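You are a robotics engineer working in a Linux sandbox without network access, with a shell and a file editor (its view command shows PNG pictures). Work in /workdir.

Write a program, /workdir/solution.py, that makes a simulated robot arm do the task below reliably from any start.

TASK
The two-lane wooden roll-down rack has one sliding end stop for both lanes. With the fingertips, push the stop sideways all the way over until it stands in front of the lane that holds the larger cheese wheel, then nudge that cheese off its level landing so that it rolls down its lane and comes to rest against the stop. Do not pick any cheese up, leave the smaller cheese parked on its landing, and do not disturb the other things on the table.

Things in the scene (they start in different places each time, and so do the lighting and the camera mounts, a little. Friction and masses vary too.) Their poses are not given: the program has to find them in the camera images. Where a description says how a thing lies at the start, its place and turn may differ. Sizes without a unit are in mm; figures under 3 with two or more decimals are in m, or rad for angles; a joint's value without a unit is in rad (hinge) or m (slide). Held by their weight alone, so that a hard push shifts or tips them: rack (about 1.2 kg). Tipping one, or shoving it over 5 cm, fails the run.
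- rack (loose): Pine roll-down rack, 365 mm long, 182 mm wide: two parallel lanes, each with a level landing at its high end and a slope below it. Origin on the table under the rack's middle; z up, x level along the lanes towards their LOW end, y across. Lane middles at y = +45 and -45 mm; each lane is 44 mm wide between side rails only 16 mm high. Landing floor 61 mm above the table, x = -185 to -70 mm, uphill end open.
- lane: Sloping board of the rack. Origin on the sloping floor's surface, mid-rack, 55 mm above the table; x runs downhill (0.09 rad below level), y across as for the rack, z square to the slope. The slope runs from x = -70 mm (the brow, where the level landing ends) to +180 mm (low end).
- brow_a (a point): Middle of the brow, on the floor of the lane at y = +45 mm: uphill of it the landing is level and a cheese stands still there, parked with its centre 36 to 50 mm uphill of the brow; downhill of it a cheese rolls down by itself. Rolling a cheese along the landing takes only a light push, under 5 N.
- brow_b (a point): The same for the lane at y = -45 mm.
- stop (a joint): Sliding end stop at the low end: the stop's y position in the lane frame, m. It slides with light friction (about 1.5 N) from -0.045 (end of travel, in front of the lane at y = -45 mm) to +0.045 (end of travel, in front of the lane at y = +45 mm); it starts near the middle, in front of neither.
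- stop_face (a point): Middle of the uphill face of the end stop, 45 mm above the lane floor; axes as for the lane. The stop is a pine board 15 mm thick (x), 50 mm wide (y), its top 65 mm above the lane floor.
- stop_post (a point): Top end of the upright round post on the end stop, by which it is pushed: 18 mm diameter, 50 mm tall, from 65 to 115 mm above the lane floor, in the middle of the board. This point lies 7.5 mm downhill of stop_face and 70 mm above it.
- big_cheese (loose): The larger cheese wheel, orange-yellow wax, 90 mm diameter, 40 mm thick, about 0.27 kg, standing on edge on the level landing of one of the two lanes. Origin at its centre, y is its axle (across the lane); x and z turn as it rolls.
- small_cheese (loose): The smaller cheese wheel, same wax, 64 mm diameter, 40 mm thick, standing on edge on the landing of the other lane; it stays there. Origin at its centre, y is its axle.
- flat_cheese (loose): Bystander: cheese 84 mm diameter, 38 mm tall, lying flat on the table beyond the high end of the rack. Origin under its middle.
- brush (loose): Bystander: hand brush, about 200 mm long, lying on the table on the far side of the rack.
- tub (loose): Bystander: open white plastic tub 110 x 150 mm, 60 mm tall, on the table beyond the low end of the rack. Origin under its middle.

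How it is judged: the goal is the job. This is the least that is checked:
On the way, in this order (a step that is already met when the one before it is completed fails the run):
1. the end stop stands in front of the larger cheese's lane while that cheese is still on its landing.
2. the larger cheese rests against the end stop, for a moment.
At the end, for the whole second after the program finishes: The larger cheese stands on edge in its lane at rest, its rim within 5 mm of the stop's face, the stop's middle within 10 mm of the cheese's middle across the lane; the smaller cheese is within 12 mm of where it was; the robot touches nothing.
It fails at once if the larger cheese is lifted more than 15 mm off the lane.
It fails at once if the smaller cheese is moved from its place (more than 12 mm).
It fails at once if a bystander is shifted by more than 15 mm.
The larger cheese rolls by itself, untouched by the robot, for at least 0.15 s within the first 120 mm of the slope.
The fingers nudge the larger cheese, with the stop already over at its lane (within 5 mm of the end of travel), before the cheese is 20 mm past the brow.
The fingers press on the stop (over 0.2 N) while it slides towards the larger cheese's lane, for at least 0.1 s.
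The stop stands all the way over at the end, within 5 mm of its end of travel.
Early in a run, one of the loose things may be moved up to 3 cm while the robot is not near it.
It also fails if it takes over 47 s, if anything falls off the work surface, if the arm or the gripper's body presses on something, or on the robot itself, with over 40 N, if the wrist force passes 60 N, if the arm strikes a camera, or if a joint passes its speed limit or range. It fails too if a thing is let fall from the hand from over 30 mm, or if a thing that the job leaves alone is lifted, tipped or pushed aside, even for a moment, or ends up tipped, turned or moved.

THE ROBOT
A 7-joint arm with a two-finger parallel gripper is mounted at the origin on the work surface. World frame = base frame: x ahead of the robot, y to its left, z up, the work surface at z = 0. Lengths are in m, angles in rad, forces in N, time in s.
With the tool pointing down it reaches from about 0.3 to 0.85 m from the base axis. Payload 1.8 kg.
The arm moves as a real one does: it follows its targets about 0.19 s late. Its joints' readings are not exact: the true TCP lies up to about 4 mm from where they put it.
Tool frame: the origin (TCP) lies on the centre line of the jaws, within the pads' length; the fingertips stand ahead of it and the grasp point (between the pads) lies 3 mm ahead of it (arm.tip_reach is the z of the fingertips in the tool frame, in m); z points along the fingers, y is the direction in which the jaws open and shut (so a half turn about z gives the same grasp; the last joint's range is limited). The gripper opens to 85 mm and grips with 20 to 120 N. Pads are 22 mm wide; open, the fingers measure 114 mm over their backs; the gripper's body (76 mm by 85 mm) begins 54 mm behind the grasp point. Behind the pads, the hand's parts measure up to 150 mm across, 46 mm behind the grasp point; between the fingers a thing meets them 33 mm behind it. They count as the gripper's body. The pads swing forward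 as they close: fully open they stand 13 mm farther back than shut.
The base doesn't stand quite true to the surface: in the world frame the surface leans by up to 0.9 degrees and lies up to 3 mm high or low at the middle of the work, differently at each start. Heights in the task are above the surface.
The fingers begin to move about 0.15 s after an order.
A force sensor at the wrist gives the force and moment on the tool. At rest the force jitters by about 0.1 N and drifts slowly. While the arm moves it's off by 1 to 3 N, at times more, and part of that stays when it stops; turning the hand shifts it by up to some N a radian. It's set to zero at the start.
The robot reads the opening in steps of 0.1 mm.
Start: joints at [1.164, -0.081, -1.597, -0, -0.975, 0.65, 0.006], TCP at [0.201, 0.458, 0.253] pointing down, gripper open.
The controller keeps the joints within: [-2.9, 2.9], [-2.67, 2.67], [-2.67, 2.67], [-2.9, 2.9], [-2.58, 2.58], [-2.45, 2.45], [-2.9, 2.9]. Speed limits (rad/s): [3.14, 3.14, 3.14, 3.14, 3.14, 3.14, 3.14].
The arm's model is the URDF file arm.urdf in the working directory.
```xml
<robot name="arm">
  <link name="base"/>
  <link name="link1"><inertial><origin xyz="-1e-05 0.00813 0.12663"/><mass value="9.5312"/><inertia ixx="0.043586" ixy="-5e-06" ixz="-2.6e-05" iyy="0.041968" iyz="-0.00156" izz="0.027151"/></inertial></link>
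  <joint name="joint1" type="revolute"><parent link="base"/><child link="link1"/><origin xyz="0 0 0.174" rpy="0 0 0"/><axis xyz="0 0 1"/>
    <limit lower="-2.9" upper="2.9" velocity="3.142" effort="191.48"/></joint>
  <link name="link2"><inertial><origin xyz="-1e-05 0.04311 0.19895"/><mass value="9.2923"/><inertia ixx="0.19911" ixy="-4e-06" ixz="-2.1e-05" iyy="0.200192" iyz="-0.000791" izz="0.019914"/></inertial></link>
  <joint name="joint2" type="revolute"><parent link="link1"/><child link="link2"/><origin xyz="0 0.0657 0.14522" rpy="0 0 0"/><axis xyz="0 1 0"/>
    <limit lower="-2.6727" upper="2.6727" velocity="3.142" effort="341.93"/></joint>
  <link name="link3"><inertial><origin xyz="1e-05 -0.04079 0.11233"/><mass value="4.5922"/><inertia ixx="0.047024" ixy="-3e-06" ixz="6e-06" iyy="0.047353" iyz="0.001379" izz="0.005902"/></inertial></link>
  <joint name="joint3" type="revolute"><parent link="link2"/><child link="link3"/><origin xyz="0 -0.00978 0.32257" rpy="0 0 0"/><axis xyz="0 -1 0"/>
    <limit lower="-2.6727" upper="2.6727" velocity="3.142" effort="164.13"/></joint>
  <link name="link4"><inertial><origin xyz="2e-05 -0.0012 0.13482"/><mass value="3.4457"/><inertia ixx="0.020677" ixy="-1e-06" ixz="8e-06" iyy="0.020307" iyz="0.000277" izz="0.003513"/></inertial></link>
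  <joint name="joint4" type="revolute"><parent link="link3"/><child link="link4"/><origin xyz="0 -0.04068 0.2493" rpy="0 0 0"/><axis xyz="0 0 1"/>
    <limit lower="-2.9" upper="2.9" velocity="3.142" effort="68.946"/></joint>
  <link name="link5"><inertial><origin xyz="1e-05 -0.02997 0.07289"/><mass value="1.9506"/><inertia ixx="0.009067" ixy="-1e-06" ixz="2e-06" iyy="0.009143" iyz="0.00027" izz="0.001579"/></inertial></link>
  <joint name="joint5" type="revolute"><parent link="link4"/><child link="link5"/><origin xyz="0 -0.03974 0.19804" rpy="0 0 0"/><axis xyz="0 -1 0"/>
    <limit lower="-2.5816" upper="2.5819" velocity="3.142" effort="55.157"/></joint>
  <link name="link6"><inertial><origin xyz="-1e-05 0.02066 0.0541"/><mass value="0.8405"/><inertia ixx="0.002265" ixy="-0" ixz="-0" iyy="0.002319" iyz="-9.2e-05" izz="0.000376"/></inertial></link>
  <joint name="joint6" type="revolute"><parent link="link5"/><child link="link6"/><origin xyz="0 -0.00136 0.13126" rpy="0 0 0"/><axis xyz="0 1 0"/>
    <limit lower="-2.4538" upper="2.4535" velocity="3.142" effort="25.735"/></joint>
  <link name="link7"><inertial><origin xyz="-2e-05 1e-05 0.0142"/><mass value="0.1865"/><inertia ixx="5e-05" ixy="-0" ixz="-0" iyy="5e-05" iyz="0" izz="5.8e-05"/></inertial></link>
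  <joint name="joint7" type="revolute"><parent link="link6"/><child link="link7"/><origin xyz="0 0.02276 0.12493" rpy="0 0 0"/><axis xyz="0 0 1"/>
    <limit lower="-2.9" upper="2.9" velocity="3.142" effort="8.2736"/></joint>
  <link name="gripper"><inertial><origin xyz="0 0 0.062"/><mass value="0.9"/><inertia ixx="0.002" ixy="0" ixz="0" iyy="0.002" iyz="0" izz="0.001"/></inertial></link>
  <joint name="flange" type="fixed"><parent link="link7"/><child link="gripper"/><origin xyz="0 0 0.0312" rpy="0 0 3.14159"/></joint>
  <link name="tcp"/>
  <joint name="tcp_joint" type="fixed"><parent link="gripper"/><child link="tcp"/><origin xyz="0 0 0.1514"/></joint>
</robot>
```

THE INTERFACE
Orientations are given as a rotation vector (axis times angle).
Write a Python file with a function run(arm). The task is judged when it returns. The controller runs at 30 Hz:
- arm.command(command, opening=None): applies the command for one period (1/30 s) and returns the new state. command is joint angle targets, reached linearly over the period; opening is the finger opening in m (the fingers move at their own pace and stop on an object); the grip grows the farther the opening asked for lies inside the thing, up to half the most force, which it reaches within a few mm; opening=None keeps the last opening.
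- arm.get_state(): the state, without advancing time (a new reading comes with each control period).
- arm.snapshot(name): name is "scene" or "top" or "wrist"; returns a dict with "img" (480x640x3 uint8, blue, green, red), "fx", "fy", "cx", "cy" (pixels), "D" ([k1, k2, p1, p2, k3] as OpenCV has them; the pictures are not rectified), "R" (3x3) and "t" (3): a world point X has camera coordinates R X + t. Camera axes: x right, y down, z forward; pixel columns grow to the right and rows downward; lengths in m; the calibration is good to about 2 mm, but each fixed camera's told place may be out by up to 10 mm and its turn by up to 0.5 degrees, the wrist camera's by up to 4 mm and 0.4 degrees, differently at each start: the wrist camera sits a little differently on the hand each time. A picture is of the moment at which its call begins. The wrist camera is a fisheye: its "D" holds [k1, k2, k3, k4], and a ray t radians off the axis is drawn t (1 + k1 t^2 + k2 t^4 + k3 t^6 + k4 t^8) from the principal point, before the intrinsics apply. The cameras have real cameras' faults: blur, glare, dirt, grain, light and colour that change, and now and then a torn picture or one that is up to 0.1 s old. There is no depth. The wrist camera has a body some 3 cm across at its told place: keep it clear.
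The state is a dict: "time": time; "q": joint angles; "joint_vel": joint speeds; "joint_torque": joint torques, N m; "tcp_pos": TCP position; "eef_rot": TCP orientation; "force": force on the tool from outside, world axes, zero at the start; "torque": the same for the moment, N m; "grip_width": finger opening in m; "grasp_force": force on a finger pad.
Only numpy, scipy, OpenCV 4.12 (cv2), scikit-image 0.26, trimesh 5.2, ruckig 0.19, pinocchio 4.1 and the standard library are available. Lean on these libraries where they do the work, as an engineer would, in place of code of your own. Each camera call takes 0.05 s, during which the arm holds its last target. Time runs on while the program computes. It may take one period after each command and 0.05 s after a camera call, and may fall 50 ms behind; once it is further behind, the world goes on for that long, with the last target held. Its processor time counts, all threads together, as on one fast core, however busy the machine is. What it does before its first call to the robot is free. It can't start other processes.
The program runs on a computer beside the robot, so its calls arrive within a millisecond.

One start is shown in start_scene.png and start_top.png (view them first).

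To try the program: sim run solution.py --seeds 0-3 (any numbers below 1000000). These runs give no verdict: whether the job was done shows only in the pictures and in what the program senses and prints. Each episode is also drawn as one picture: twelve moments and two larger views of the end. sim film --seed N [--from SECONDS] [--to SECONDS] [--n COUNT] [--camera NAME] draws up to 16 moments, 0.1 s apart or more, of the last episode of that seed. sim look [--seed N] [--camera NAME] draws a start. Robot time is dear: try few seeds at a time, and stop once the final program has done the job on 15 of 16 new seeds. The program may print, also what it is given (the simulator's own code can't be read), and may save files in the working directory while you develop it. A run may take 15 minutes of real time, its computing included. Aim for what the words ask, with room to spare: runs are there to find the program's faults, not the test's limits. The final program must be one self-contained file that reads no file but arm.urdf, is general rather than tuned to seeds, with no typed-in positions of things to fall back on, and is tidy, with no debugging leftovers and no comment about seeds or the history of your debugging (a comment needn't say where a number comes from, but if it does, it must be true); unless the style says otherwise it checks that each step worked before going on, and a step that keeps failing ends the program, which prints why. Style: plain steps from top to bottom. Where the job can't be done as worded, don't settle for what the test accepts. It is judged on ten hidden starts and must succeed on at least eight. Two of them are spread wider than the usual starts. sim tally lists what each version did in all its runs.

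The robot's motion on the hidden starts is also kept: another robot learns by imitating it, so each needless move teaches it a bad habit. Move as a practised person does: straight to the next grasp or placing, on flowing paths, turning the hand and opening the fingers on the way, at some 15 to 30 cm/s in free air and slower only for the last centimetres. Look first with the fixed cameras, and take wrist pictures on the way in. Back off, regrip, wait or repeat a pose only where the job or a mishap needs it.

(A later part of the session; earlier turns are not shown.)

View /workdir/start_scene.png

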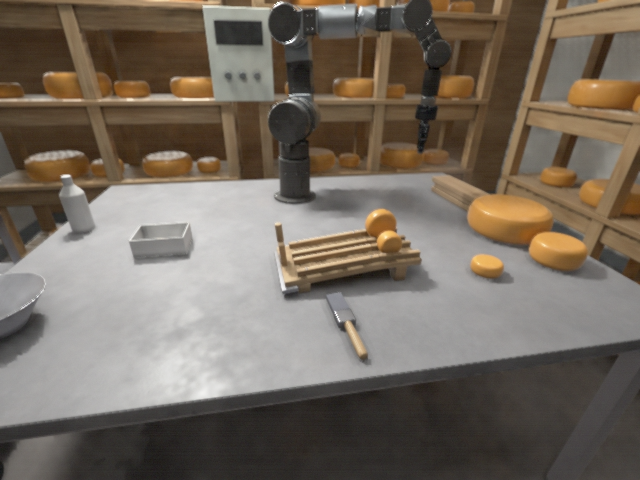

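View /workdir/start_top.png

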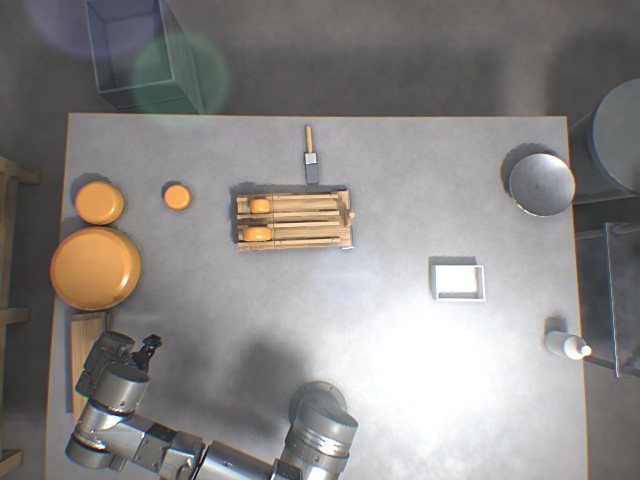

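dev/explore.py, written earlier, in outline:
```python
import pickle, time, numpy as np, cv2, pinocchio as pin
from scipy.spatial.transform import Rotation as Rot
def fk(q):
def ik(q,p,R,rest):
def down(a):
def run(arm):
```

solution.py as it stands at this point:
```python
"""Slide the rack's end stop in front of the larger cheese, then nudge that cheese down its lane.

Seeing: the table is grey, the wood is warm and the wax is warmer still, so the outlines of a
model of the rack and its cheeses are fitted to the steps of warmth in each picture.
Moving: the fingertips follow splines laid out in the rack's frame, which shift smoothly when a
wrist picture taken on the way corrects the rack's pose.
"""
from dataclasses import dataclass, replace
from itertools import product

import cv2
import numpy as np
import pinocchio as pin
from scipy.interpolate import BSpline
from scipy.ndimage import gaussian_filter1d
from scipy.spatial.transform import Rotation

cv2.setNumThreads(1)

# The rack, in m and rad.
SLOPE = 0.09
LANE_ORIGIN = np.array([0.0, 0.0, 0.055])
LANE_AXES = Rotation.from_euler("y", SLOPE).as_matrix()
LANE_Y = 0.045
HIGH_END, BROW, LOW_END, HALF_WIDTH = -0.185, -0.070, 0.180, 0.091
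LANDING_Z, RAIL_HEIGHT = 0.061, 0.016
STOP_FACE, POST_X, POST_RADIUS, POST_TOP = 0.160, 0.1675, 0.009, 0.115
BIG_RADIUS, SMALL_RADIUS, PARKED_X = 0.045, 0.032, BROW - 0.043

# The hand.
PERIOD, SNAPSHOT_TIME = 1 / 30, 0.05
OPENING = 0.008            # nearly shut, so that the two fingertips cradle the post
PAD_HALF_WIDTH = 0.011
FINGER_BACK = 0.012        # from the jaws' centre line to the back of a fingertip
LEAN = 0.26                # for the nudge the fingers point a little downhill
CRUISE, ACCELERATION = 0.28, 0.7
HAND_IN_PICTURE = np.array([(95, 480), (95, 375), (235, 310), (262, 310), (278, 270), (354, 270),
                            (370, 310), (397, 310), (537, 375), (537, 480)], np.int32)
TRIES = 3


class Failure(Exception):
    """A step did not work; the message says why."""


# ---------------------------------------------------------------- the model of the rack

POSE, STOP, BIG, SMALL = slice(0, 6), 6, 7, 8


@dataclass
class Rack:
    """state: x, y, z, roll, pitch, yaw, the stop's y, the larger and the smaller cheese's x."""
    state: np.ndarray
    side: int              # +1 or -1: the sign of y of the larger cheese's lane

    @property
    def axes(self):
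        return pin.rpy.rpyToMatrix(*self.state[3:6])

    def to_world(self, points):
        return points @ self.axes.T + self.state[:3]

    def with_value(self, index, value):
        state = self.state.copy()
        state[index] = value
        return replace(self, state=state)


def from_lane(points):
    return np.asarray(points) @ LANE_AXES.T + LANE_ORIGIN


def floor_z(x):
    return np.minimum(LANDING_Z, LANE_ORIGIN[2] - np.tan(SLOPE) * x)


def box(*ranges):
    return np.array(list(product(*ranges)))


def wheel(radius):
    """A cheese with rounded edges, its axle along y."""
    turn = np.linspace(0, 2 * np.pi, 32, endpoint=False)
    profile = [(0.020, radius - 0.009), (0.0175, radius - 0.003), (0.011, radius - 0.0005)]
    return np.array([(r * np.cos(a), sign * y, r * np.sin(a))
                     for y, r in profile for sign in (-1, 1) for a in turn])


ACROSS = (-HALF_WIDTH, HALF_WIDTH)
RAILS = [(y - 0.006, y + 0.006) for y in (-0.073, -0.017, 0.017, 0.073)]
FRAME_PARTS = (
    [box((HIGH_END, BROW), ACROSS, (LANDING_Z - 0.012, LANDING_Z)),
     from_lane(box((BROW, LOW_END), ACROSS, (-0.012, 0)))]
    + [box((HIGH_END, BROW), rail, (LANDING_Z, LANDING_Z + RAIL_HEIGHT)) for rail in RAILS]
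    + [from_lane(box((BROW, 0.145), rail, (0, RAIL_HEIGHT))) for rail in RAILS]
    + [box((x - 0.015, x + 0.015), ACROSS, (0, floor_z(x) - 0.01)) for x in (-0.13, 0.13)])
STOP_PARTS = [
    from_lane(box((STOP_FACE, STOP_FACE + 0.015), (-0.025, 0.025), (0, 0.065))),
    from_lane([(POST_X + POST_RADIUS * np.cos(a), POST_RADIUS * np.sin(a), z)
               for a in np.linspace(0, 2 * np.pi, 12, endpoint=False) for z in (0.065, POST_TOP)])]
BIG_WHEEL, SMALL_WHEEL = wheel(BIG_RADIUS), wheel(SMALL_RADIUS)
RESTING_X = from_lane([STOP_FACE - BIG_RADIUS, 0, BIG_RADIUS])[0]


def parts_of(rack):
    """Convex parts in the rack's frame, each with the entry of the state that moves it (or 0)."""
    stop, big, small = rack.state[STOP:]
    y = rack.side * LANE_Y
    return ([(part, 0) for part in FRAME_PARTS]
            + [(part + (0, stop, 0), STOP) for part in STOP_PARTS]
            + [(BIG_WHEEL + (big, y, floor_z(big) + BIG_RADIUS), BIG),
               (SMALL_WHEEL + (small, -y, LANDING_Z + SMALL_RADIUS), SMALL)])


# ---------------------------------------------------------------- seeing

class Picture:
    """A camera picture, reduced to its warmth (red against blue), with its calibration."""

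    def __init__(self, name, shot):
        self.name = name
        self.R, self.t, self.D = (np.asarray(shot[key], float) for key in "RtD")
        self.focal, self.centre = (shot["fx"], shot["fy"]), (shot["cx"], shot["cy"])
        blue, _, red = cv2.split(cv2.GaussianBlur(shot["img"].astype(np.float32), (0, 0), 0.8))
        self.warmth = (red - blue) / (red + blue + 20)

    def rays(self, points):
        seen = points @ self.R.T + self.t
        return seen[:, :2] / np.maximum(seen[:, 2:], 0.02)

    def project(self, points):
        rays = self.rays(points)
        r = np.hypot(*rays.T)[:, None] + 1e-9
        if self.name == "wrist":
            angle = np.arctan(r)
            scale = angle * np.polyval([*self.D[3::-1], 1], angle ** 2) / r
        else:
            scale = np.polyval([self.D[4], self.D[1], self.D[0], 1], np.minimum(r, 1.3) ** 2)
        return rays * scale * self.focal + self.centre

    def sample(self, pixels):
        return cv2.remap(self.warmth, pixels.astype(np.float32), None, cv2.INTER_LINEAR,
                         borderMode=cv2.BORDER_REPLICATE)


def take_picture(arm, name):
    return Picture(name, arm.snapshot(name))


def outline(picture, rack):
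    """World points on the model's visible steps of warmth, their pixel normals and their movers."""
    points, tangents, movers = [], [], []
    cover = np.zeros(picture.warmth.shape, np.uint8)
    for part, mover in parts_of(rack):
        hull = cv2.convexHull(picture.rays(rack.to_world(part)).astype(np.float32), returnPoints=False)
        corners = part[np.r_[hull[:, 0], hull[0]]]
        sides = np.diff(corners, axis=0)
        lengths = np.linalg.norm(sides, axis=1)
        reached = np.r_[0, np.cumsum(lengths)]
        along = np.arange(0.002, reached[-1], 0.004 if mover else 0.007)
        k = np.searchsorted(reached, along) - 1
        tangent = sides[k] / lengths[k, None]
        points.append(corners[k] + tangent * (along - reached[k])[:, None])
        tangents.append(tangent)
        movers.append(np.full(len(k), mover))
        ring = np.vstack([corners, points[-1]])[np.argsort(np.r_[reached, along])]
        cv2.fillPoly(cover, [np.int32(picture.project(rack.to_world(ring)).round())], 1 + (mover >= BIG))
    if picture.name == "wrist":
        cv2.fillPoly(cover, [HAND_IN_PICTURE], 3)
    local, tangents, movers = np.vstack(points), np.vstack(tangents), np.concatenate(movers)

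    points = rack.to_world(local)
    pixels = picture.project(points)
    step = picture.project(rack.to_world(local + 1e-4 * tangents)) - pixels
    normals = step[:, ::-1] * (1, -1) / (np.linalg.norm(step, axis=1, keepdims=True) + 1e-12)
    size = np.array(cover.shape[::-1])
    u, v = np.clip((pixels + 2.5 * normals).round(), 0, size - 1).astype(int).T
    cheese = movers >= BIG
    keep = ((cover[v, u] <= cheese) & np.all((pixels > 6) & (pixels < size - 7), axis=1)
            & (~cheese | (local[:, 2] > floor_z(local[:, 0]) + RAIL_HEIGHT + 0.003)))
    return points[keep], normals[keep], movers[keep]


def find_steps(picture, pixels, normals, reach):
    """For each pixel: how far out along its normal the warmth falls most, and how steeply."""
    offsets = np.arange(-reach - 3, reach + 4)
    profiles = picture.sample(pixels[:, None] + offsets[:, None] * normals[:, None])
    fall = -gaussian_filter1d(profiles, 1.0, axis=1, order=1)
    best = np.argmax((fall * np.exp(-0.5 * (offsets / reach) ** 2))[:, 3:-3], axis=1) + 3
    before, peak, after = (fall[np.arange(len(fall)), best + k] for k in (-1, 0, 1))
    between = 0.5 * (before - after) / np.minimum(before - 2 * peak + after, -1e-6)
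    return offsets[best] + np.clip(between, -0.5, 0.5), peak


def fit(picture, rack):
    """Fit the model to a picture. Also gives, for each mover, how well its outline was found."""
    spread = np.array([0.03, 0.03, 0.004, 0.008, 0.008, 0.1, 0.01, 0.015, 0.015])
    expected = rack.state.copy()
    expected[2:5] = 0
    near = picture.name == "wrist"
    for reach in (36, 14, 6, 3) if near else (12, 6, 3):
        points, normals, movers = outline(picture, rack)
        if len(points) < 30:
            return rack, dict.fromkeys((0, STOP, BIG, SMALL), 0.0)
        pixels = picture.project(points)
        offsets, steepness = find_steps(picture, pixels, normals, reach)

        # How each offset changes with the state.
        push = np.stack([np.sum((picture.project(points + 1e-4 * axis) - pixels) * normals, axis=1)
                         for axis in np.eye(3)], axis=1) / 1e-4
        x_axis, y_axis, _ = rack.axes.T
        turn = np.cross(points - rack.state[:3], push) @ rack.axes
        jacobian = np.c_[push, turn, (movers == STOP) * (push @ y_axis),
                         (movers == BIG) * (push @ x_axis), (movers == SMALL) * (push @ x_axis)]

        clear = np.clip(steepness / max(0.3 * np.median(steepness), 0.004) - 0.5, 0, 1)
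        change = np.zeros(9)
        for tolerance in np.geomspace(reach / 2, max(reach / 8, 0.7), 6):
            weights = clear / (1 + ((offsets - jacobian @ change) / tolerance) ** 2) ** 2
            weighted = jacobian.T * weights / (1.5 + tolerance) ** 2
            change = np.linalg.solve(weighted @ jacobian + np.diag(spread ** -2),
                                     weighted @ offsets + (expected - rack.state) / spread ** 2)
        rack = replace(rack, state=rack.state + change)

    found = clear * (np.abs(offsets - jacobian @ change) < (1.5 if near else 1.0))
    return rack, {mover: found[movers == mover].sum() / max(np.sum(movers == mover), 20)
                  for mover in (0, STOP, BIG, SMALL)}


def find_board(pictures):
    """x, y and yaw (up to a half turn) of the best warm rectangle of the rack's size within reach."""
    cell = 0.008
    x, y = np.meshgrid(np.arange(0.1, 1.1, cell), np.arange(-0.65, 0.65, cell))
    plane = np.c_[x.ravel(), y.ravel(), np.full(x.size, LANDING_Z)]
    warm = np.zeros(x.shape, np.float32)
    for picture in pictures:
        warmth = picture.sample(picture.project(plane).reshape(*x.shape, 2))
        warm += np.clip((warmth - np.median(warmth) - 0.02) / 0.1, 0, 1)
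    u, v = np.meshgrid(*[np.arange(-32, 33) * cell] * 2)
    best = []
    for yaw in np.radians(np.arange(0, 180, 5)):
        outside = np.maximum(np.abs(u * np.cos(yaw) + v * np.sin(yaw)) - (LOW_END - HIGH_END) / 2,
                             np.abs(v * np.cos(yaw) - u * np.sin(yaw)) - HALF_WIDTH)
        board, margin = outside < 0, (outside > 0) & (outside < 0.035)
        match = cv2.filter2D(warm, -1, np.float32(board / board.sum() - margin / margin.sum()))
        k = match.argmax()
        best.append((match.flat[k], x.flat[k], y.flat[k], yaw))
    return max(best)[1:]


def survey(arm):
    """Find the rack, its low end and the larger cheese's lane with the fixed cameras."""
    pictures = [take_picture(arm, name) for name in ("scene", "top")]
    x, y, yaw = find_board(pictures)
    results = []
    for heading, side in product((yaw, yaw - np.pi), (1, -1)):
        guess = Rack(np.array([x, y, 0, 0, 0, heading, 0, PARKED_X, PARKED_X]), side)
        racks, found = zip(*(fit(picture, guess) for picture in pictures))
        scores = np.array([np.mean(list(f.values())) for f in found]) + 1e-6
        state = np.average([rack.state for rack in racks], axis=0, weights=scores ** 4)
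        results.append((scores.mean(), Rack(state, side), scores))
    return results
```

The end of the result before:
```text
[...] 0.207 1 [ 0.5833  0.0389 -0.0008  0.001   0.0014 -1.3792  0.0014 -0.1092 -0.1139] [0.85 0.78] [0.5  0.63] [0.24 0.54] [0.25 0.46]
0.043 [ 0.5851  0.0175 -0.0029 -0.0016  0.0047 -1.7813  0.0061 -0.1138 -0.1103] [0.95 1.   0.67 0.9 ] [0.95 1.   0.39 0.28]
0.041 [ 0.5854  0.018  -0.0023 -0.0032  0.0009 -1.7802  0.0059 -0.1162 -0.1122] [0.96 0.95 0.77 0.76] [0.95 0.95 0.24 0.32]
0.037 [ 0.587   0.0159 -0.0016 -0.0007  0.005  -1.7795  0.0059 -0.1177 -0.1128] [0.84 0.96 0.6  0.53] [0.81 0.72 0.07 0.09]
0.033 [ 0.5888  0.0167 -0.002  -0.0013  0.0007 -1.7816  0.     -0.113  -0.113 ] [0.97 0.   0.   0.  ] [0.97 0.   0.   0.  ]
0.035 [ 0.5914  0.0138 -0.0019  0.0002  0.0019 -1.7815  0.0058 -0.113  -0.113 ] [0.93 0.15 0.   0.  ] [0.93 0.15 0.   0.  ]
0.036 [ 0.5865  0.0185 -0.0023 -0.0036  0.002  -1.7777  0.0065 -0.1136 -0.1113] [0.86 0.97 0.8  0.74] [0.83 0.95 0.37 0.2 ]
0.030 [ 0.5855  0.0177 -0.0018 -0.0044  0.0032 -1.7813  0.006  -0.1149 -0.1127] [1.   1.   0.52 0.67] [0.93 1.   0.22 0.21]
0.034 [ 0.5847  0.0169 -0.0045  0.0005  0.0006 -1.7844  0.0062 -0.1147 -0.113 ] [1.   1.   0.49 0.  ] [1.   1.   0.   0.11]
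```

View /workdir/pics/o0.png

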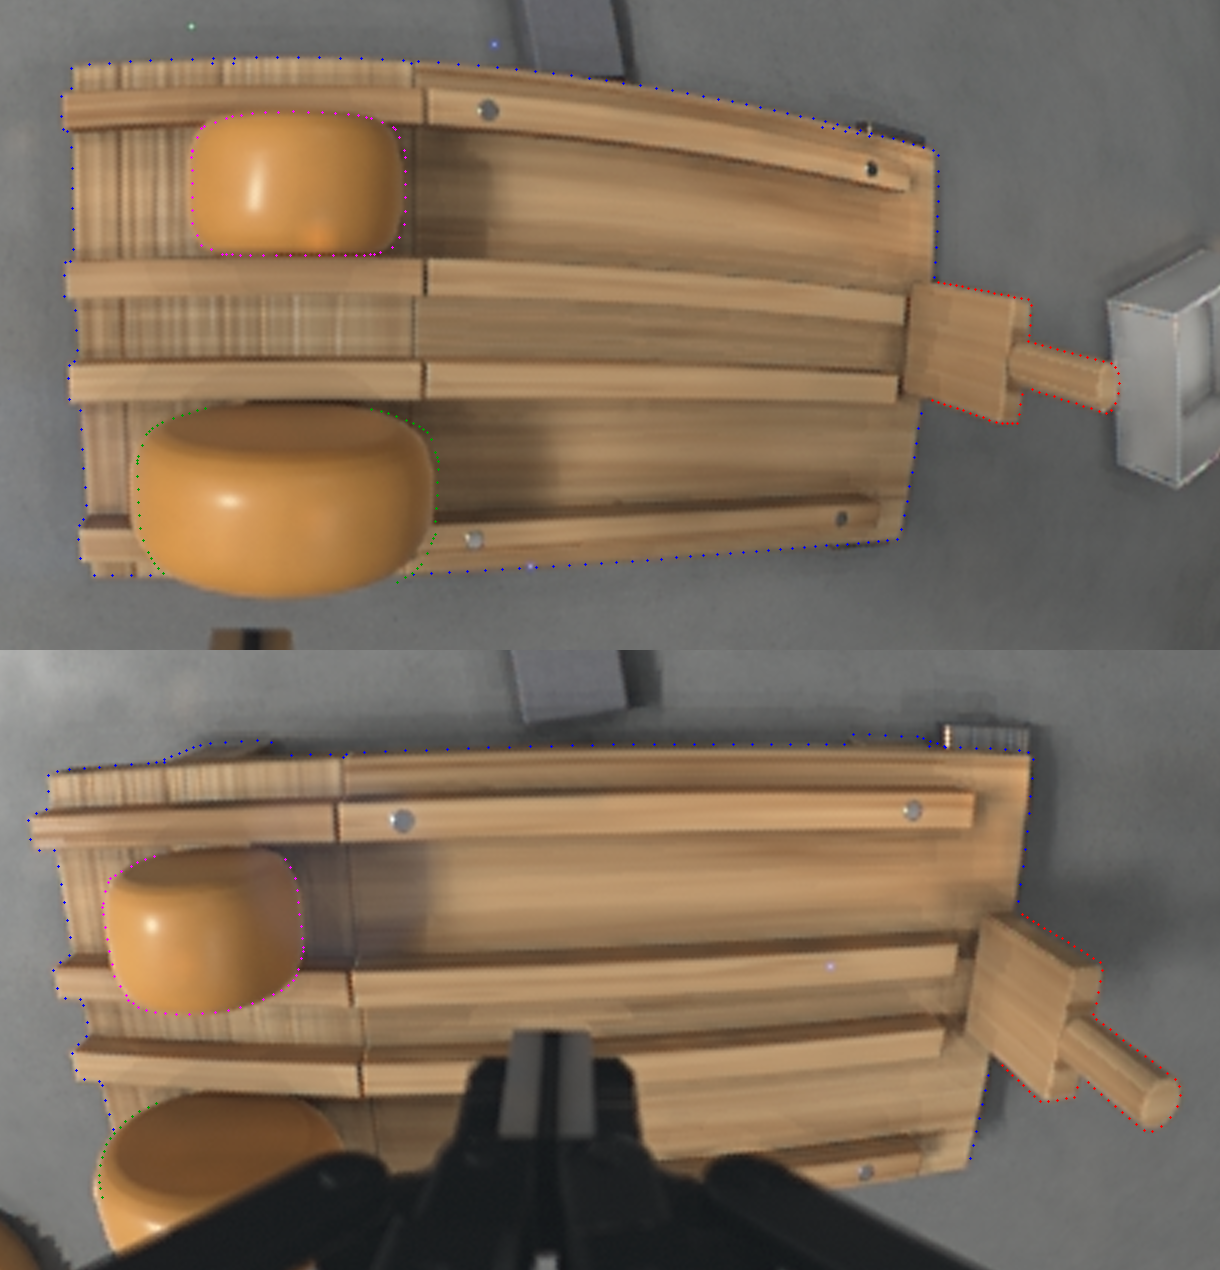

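```bash
cd /workdir; python3 - <<'E'
s=open('solution.py').read()
s=s[:s.index('def survey(arm):')]
s=s.replace("LEAN = 0.26                # for the nudge the fingers point a little downhill","LEAN = 0.5                 # for the nudge the fingers point downhill, so that only a tip touches")
s=s.replace("FINGER_BACK = 0.012 ","FINGER_BACK = 0.011 ")
s=s.replace("profile = [(0.020, radius - 0.009), (0.0175, radius - 0.003), (0.011, radius - 0.0005)]","profile = [(0.020, radius - 0.010), (0.017, radius - 0.004), (0.009, radius - 0.0003)]")
s+='''def survey(arm):
    """Find the rack, its low end and the larger cheese's lane with the fixed cameras."""
    for _ in range(TRIES):
        pictures = [take_picture(arm, name) for name in ("scene", "top")]
        x, y, yaw = find_board(pictures)
        candidates = []
        for heading, side in product((yaw, yaw - np.pi), (1, -1)):
            guess = Rack(np.array([x, y, 0, 0, 0, heading, 0, PARKED_X, PARKED_X]), side)
            racks, found = zip(*(fit(picture, guess) for picture in pictures))
            scores = np.array([np.mean(list(shares.values())) for shares in found]) + 1e-6
            state = np.average([rack.state for rack in racks], axis=0, weights=scores ** 4)
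            candidates.append((scores, Rack(state, side).with_value(STOP, 0.0)))
        scores, rack = max(candidates, key=lambda candidate: candidate[0].sum())
        if scores.max() > 0.4:
            return rack
    raise Failure("the fixed cameras do not show the rack")


class Tracker:
    """Keeps the estimate of the rack up to date from wrist pictures."""

    def __init__(self, arm, rack):
        self.arm, self.rack = arm, rack
        self.forget()

    def forget(self):
        """Drop the sightings so far; for when something has been pushed."""
        self.sightings = {mover: [] for mover in (FRAME, STOP, BIG, SMALL)}

    def look(self, camera="wrist", doubt_lane=False):
        picture = take_picture(self.arm, camera)
        rack, found = fit(picture, self.rack)
        if doubt_lane and found[BIG] + found[SMALL] < 0.9:
            other, found_other = fit(picture, replace(rack, side=-rack.side))
            if found_other[BIG] + found_other[SMALL] > found[BIG] + found[SMALL] + 0.4:
                rack, found = other, found_other
                self.rack = replace(self.rack, side=rack.side)
                self.sightings[BIG], self.sightings[SMALL] = [], []
        if found[FRAME] < 0.55:
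            return
        for mover, entries in ((FRAME, POSE), (STOP, STOP), (BIG, BIG), (SMALL, SMALL)):
            if found[mover] > 0.45 and (camera == "wrist" or mover != FRAME):
                self.sightings[mover].append(rack.state[entries])
                self.rack = self.rack.with_value(entries, np.median(self.sightings[mover][-3:], axis=0))


# ---------------------------------------------------------------- moving

class Hand:
    """Moves the fingertips. A pose is their x, y, z and the roll, pitch, yaw from pointing down."""
    DOWN = np.diag([1.0, -1.0, -1.0])

    def __init__(self, arm):
        self.arm = arm
        self.model = pin.buildModelFromUrdf("arm.urdf")
        self.data, self.tcp = self.model.createData(), self.model.getFrameId("tcp")
        self.state = arm.get_state()
        self.q = np.array(self.state["q"])
        self.posture = self.q.copy()
        axes = Rotation.from_rotvec(self.state["eef_rot"]).as_matrix()
        self.pose = np.r_[self.tips(), pin.rpy.matrixToRpy(axes @ self.DOWN)]
        self.velocity = np.zeros(6)

    def tips(self):
        """Where the fingertips are now (they lag behind self.pose)."""
        return self.state["tcp_pos"] + Rotation.from_rotvec(self.state["eef_rot"]).apply([0, 0, self.arm.tip_reach])

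    def command(self, pose, elapsed=PERIOD):
        axes = pin.rpy.rpyToMatrix(*pose[3:]) @ self.DOWN
        position = pose[:3] - self.arm.tip_reach * axes[:, 2]
        relax = 0.03 * (self.posture - self.q) * (0, 0, 0, 1, 1, 1, 0)
        for _ in range(3):
            jacobian = pin.computeFrameJacobian(self.model, self.data, self.q, self.tcp, pin.LOCAL_WORLD_ALIGNED)
            now = pin.updateFramePlacement(self.model, self.data, self.tcp)
            error = np.r_[position - now.translation, pin.log3(axes @ now.rotation.T)]
            self.q = self.q + relax + jacobian.T @ np.linalg.solve(
                jacobian @ jacobian.T + 1e-5 * np.eye(6), error - jacobian @ relax)
            relax = np.zeros(7)
        if np.linalg.norm(error) > 0.003:
            raise Failure("the rack is out of the arm's reach")
        self.velocity, self.pose = (pose - self.pose) / elapsed, pose
        self.state = self.arm.command(self.q, OPENING)
        if np.linalg.norm(self.state["force"]) > 20:
            raise Failure("the hand met something unexpected")

    def wait(self, seconds):
        for _ in range(round(seconds / PERIOD)):
            self.command(self.pose)

    def glide(self, route, end_speed=0.0, top_speed=CRUISE, look=None, look_between=(np.inf, 0.0)):
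        """Follow the spline whose control poses route() gives, carrying on from the present motion.

        look() is called at intervals while the way left, in m, lies within look_between.
        """
        start = [self.pose, self.pose + 0.1 * self.velocity]
        eased = smooth = np.array(route())
        count, last = len(smooth) + 2, 199
        knots = np.r_[0, 0, 0, np.linspace(0, 1, count - 2), 1, 1, 1]
        basis = BSpline.design_matrix(np.linspace(0, 1, last + 1), knots, 3).toarray()
        index = np.arange(last + 1)
        at, speed, since_look, owed = 0.0, np.linalg.norm(self.velocity[:3]), np.inf, 0.0
        while at < last:
            eased = eased + 0.3 * (np.array(route()) - eased)
            smooth = smooth + 0.3 * (eased - smooth)
            curve = basis @ np.vstack([start, smooth])
            steps = np.diff(curve[:, :3], axis=0)
            lengths = np.linalg.norm(steps, axis=1) + 1e-9
            way = np.r_[0, np.cumsum(lengths)]

            # Slow down for the bends ahead and for the end.
            bend = np.linalg.norm(np.diff(steps / lengths[:, None], axis=0), axis=1) / lengths[1:]
            limit = np.r_[top_speed ** 2, np.minimum(ACCELERATION / (bend + 1e-9), top_speed ** 2), end_speed ** 2]
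            limit = np.minimum.accumulate((limit + 2 * BRAKING * way)[::-1])[::-1] - 2 * BRAKING * way
            gone = np.interp(at, index, way)
            allowed = np.sqrt(max(np.interp(gone + speed * PERIOD, way, limit), 0.015 ** 2))
            speed = np.clip(allowed, speed - 2 * ACCELERATION * PERIOD, speed + ACCELERATION * PERIOD)

            # The target stands still during a picture: half of that time is made up before, half after.
            looking = look and since_look >= LOOK_INTERVAL and look_between[1] < way[-1] - gone < look_between[0]
            elapsed = PERIOD + owed + (SNAPSHOT_TIME / 2 if looking else 0)
            at = np.interp(gone + speed * elapsed, way, index)
            self.command(np.array([np.interp(at, index, column) for column in curve.T]), elapsed)
            since_look, owed = since_look + PERIOD, 0.0
            if looking:
                look()
                since_look, owed = 0.0, SNAPSHOT_TIME / 2


def pose_at(rack, x, y, z, lean=0.0):
    """Fingertips at a point of the rack's frame; jaws along the lanes, camera away from the base."""
    across = rack.axes[:2, 1]
    facing = np.sign(across @ rack.state[:2])
    return np.r_[rack.to_world(np.array([x, y, z])), -facing * lean, 0, np.arctan2(*(facing * across)[::-1])]


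# ---------------------------------------------------------------- the steps of the job

PUSH_X, _, PUSH_Z = from_lane([POST_X, 0, POST_TOP - 0.018])
TOUCH = POST_RADIUS + PAD_HALF_WIDTH - 0.001
PASS_Z = 0.23


def reach_post(hand, tracker):
    """Fly along the rack, watching it, and come down beside the post on the side away from the lane."""
    def route():
        rack = tracker.rack
        touch = rack.state[STOP] - rack.side * TOUCH
        return [pose_at(rack, -0.05, touch - rack.side * 0.03 - 0.06, PASS_Z + 0.01),
                pose_at(rack, PUSH_X - 0.03, touch - rack.side * 0.03, PASS_Z),
                pose_at(rack, PUSH_X, touch - rack.side * 0.028, PUSH_Z + 0.04),
                pose_at(rack, PUSH_X, touch - rack.side * 0.024, PUSH_Z),
                pose_at(rack, PUSH_X, touch - rack.side * 0.007, PUSH_Z)]

    hand.glide(route, SLIDE_SPEED, look=lambda: tracker.look(doubt_lane=True), look_between=(0.6, 0.09))


def slide_stop(hand, rack):
    """Push the post across, and feel for the end of its travel over the last millimetres."""
    direction = rack.side * rack.axes[:, 1]
    end = pose_at(rack, PUSH_X, rack.side * (LANE_Y - TOUCH), PUSH_Z)
    sliding = []
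    while (left := (end - hand.pose)[:3] @ direction) > -0.012:
        speed = np.interp(left, [0.004, 0.014], [CREEP_SPEED, SLIDE_SPEED])
        hand.command(hand.pose + np.r_[direction * speed * PERIOD, 0, 0, 0])
        resistance = -hand.state["force"] @ direction
        sliding.append(resistance)
        near_end = (end[:3] - hand.tips()) @ direction < 0.010
        if near_end and resistance > np.median(sliding[-15:]) + 2.0:
            break
    hand.command(np.r_[hand.tips(), hand.pose[3:]])
    hand.velocity = np.r_[-0.03 * direction, 0, 0, 0]


def leave_post(hand, tracker):
    """Rise from the post and head up the lane, looking back at the stop."""
    def route():
        rack = tracker.rack
        return [pose_at(rack, PUSH_X - 0.01, rack.side * (LANE_Y - TOUCH - 0.014), PUSH_Z + 0.015),
                pose_at(rack, 0.10, rack.side * 0.02, PASS_Z - 0.02, 0.2 * LEAN),
                pose_at(rack, 0.0, rack.side * 0.035, PASS_Z - 0.02, 0.5 * LEAN),
                pose_at(rack, -0.08, rack.side * LANE_Y, PASS_Z - 0.025, 0.75 * LEAN)]

    tracker.rack = tracker.rack.with_value(STOP, tracker.rack.side * LANE_Y)
    tracker.forget()
    hand.glide(route, CRUISE, look=tracker.look, look_between=(0.22, 0.0))


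def nudge_cheese(hand, tracker):
    """Come down behind the larger cheese, roll it just over the brow, and lift away."""
    rack = tracker.rack
    x, y = rack.state[BIG], rack.side * LANE_Y
    behind = BIG_RADIUS + FINGER_BACK * np.cos(LEAN)
    z = floor_z(x) + BIG_RADIUS - 0.012
    release = max(BROW + 0.012, x + 0.02) - behind
    hand.glide(lambda: [pose_at(rack, x - behind - 0.02, y, z + 0.10, LEAN),
                        pose_at(rack, x - behind - 0.028, y, z + 0.04, LEAN),
                        pose_at(rack, x - behind - 0.024, y, z, LEAN),
                        pose_at(rack, x - behind - 0.006, y, z, LEAN)], NUDGE_SPEED)
    hand.glide(lambda: [pose_at(rack, release - 0.01, y, z, LEAN),
                        pose_at(rack, release, y, z, LEAN)], NUDGE_SPEED, NUDGE_SPEED)
    hand.glide(lambda: [pose_at(rack, release + 0.004, y, z + 0.02, LEAN),
                        pose_at(rack, release - 0.01, y, z + 0.10, LEAN)], top_speed=0.18)


def run(arm):
    tracker = Tracker(arm, survey(arm))
    hand = Hand(arm)
    reach_post(hand, tracker)
    slide_stop(hand, tracker.rack)
    leave_post(hand, tracker)
    nudge_cheese(hand, tracker)
    tracker.rack = tracker.rack.with_value(BIG, RESTING_X)
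    for _ in range(10):
        hand.wait(0.2)
        tracker.look()
        tracker.look("scene")
'''
s=s.replace("CRUISE, ACCELERATION = 0.28, 0.7","CRUISE, NUDGE_SPEED, SLIDE_SPEED, CREEP_SPEED = 0.28, 0.07, 0.05, 0.012\nACCELERATION, BRAKING = 0.7, 0.45\nLOOK_INTERVAL = 0.3")
s=s.replace("POSE, STOP, BIG, SMALL = slice(0, 6), 6, 7, 8","POSE, STOP, BIG, SMALL = slice(0, 6), 6, 7, 8      # entries of Rack.state\nFRAME = 0                                          # the mover of the parts fixed to the rack")
s=s.replace("(0, STOP, BIG, SMALL)","(FRAME, STOP, BIG, SMALL)").replace("(part, 0) for","(part, FRAME) for").replace(" (or 0)","")
open('solution.py','w').write(s)
E
cat > dev/wrap_tail.py <<'E'

# ---- development logging
import pickle as _pk, time as _t
_run=run
class _Arm:
    def __init__(s,arm): s.a=arm; s.tip_reach=arm.tip_reach; s.log=[]; s.shots=[]; s.fits=[]; s.marks=[]
    def get_state(s): return s.a.get_state()
    def command(s,q,o=None):
        st=s.a.command(q,o); s.log.append((np.array(q),st)); return st
    def snapshot(s,n):
        st=s.a.get_state(); sh=s.a.snapshot(n); s.shots.append((n,st,sh)); return sh
def run(arm):
    A=_Arm(arm); G=globals(); f0=G['fit']
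    def fit(p,r,*a,**k):
        o=f0(p,r,*a,**k); A.fits.append((len(A.shots)-1,p.name,r.state.copy(),o[0].state.copy(),o[0].side,o[1])); return o
    G['fit']=fit
    def wrap(n):
        g=G[n]
        def h(*a,**k):
            A.marks.append((n,arm.get_state()['time'])); return g(*a,**k)
        G[n]=h
    for n in ('reach_post','slide_stop','leave_post','nudge_cheese','watch_cheese'):
        if n in G: wrap(n)
    try: _run(A)
    finally:
        name='/workdir/data/run_%d.pkl'%_t.time_ns(); print(name,[(n,round(t,2)) for n,t in A.marks])
        _pk.dump(dict(log=A.log,shots=A.shots,fits=A.fits,marks=A.marks),open(name,'wb'))
E
cat > dev/go.sh <<'E'
cd /workdir; cat solution.py dev/wrap_tail.py > dev/logged.py; sim run dev/logged.py --seeds $1 $2
E
cat > dev/rep.py <<'E'
import pickle,glob,numpy as np,sys
sys.path.insert(0,'.'); sys.path.insert(0,'dev')
from solution import *
from explore import fk
np.set_printoptions(precision=4,suppress=True,linewidth=220)
def tip(q): p,R=fk(q); return p+0.022*R[:,2]
def rep(f,trace):
    d=pickle.load(open(f,'rb')); print(f,d['marks'])
    last=None
    for k,n,g,s,side,fo in d['fits'][8:]:
        st=d['shots'][k][1]; print('%5.2f'%st['time'],n,side,s,np.round(list(fo.values()),2))
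        if n=='wrist' and st['time']<d['marks'][1][1]: last=Rack(s,side)
    if trace:
        pp=None
        for q,s in d['log']:
            loc=lambda p:(p-last.state[:3])@last.axes*1000
            a=loc(tip(s['q'])); v=0 if pp is None else np.linalg.norm(a-pp[0])/(s['time']-pp[1]); pp=(a,s['time'])
            if trace[0]<s['time']<trace[1]: print('%.3f'%s['time'],loc(tip(q)).round(1),a.round(1),'%3.0f'%v,(s['force']@last.axes).round(1),'%.1f'%(s['grip_width']*1e3))
if __name__=='__main__':
    F=sorted(glob.glob('data/run_*'))
    for f in F[-int(sys.argv[1]):]: rep(f,[float(a) for a in sys.argv[2:]])
E
bash dev/go.sh 2; python3 dev/rep.py 1 0 10.5
```

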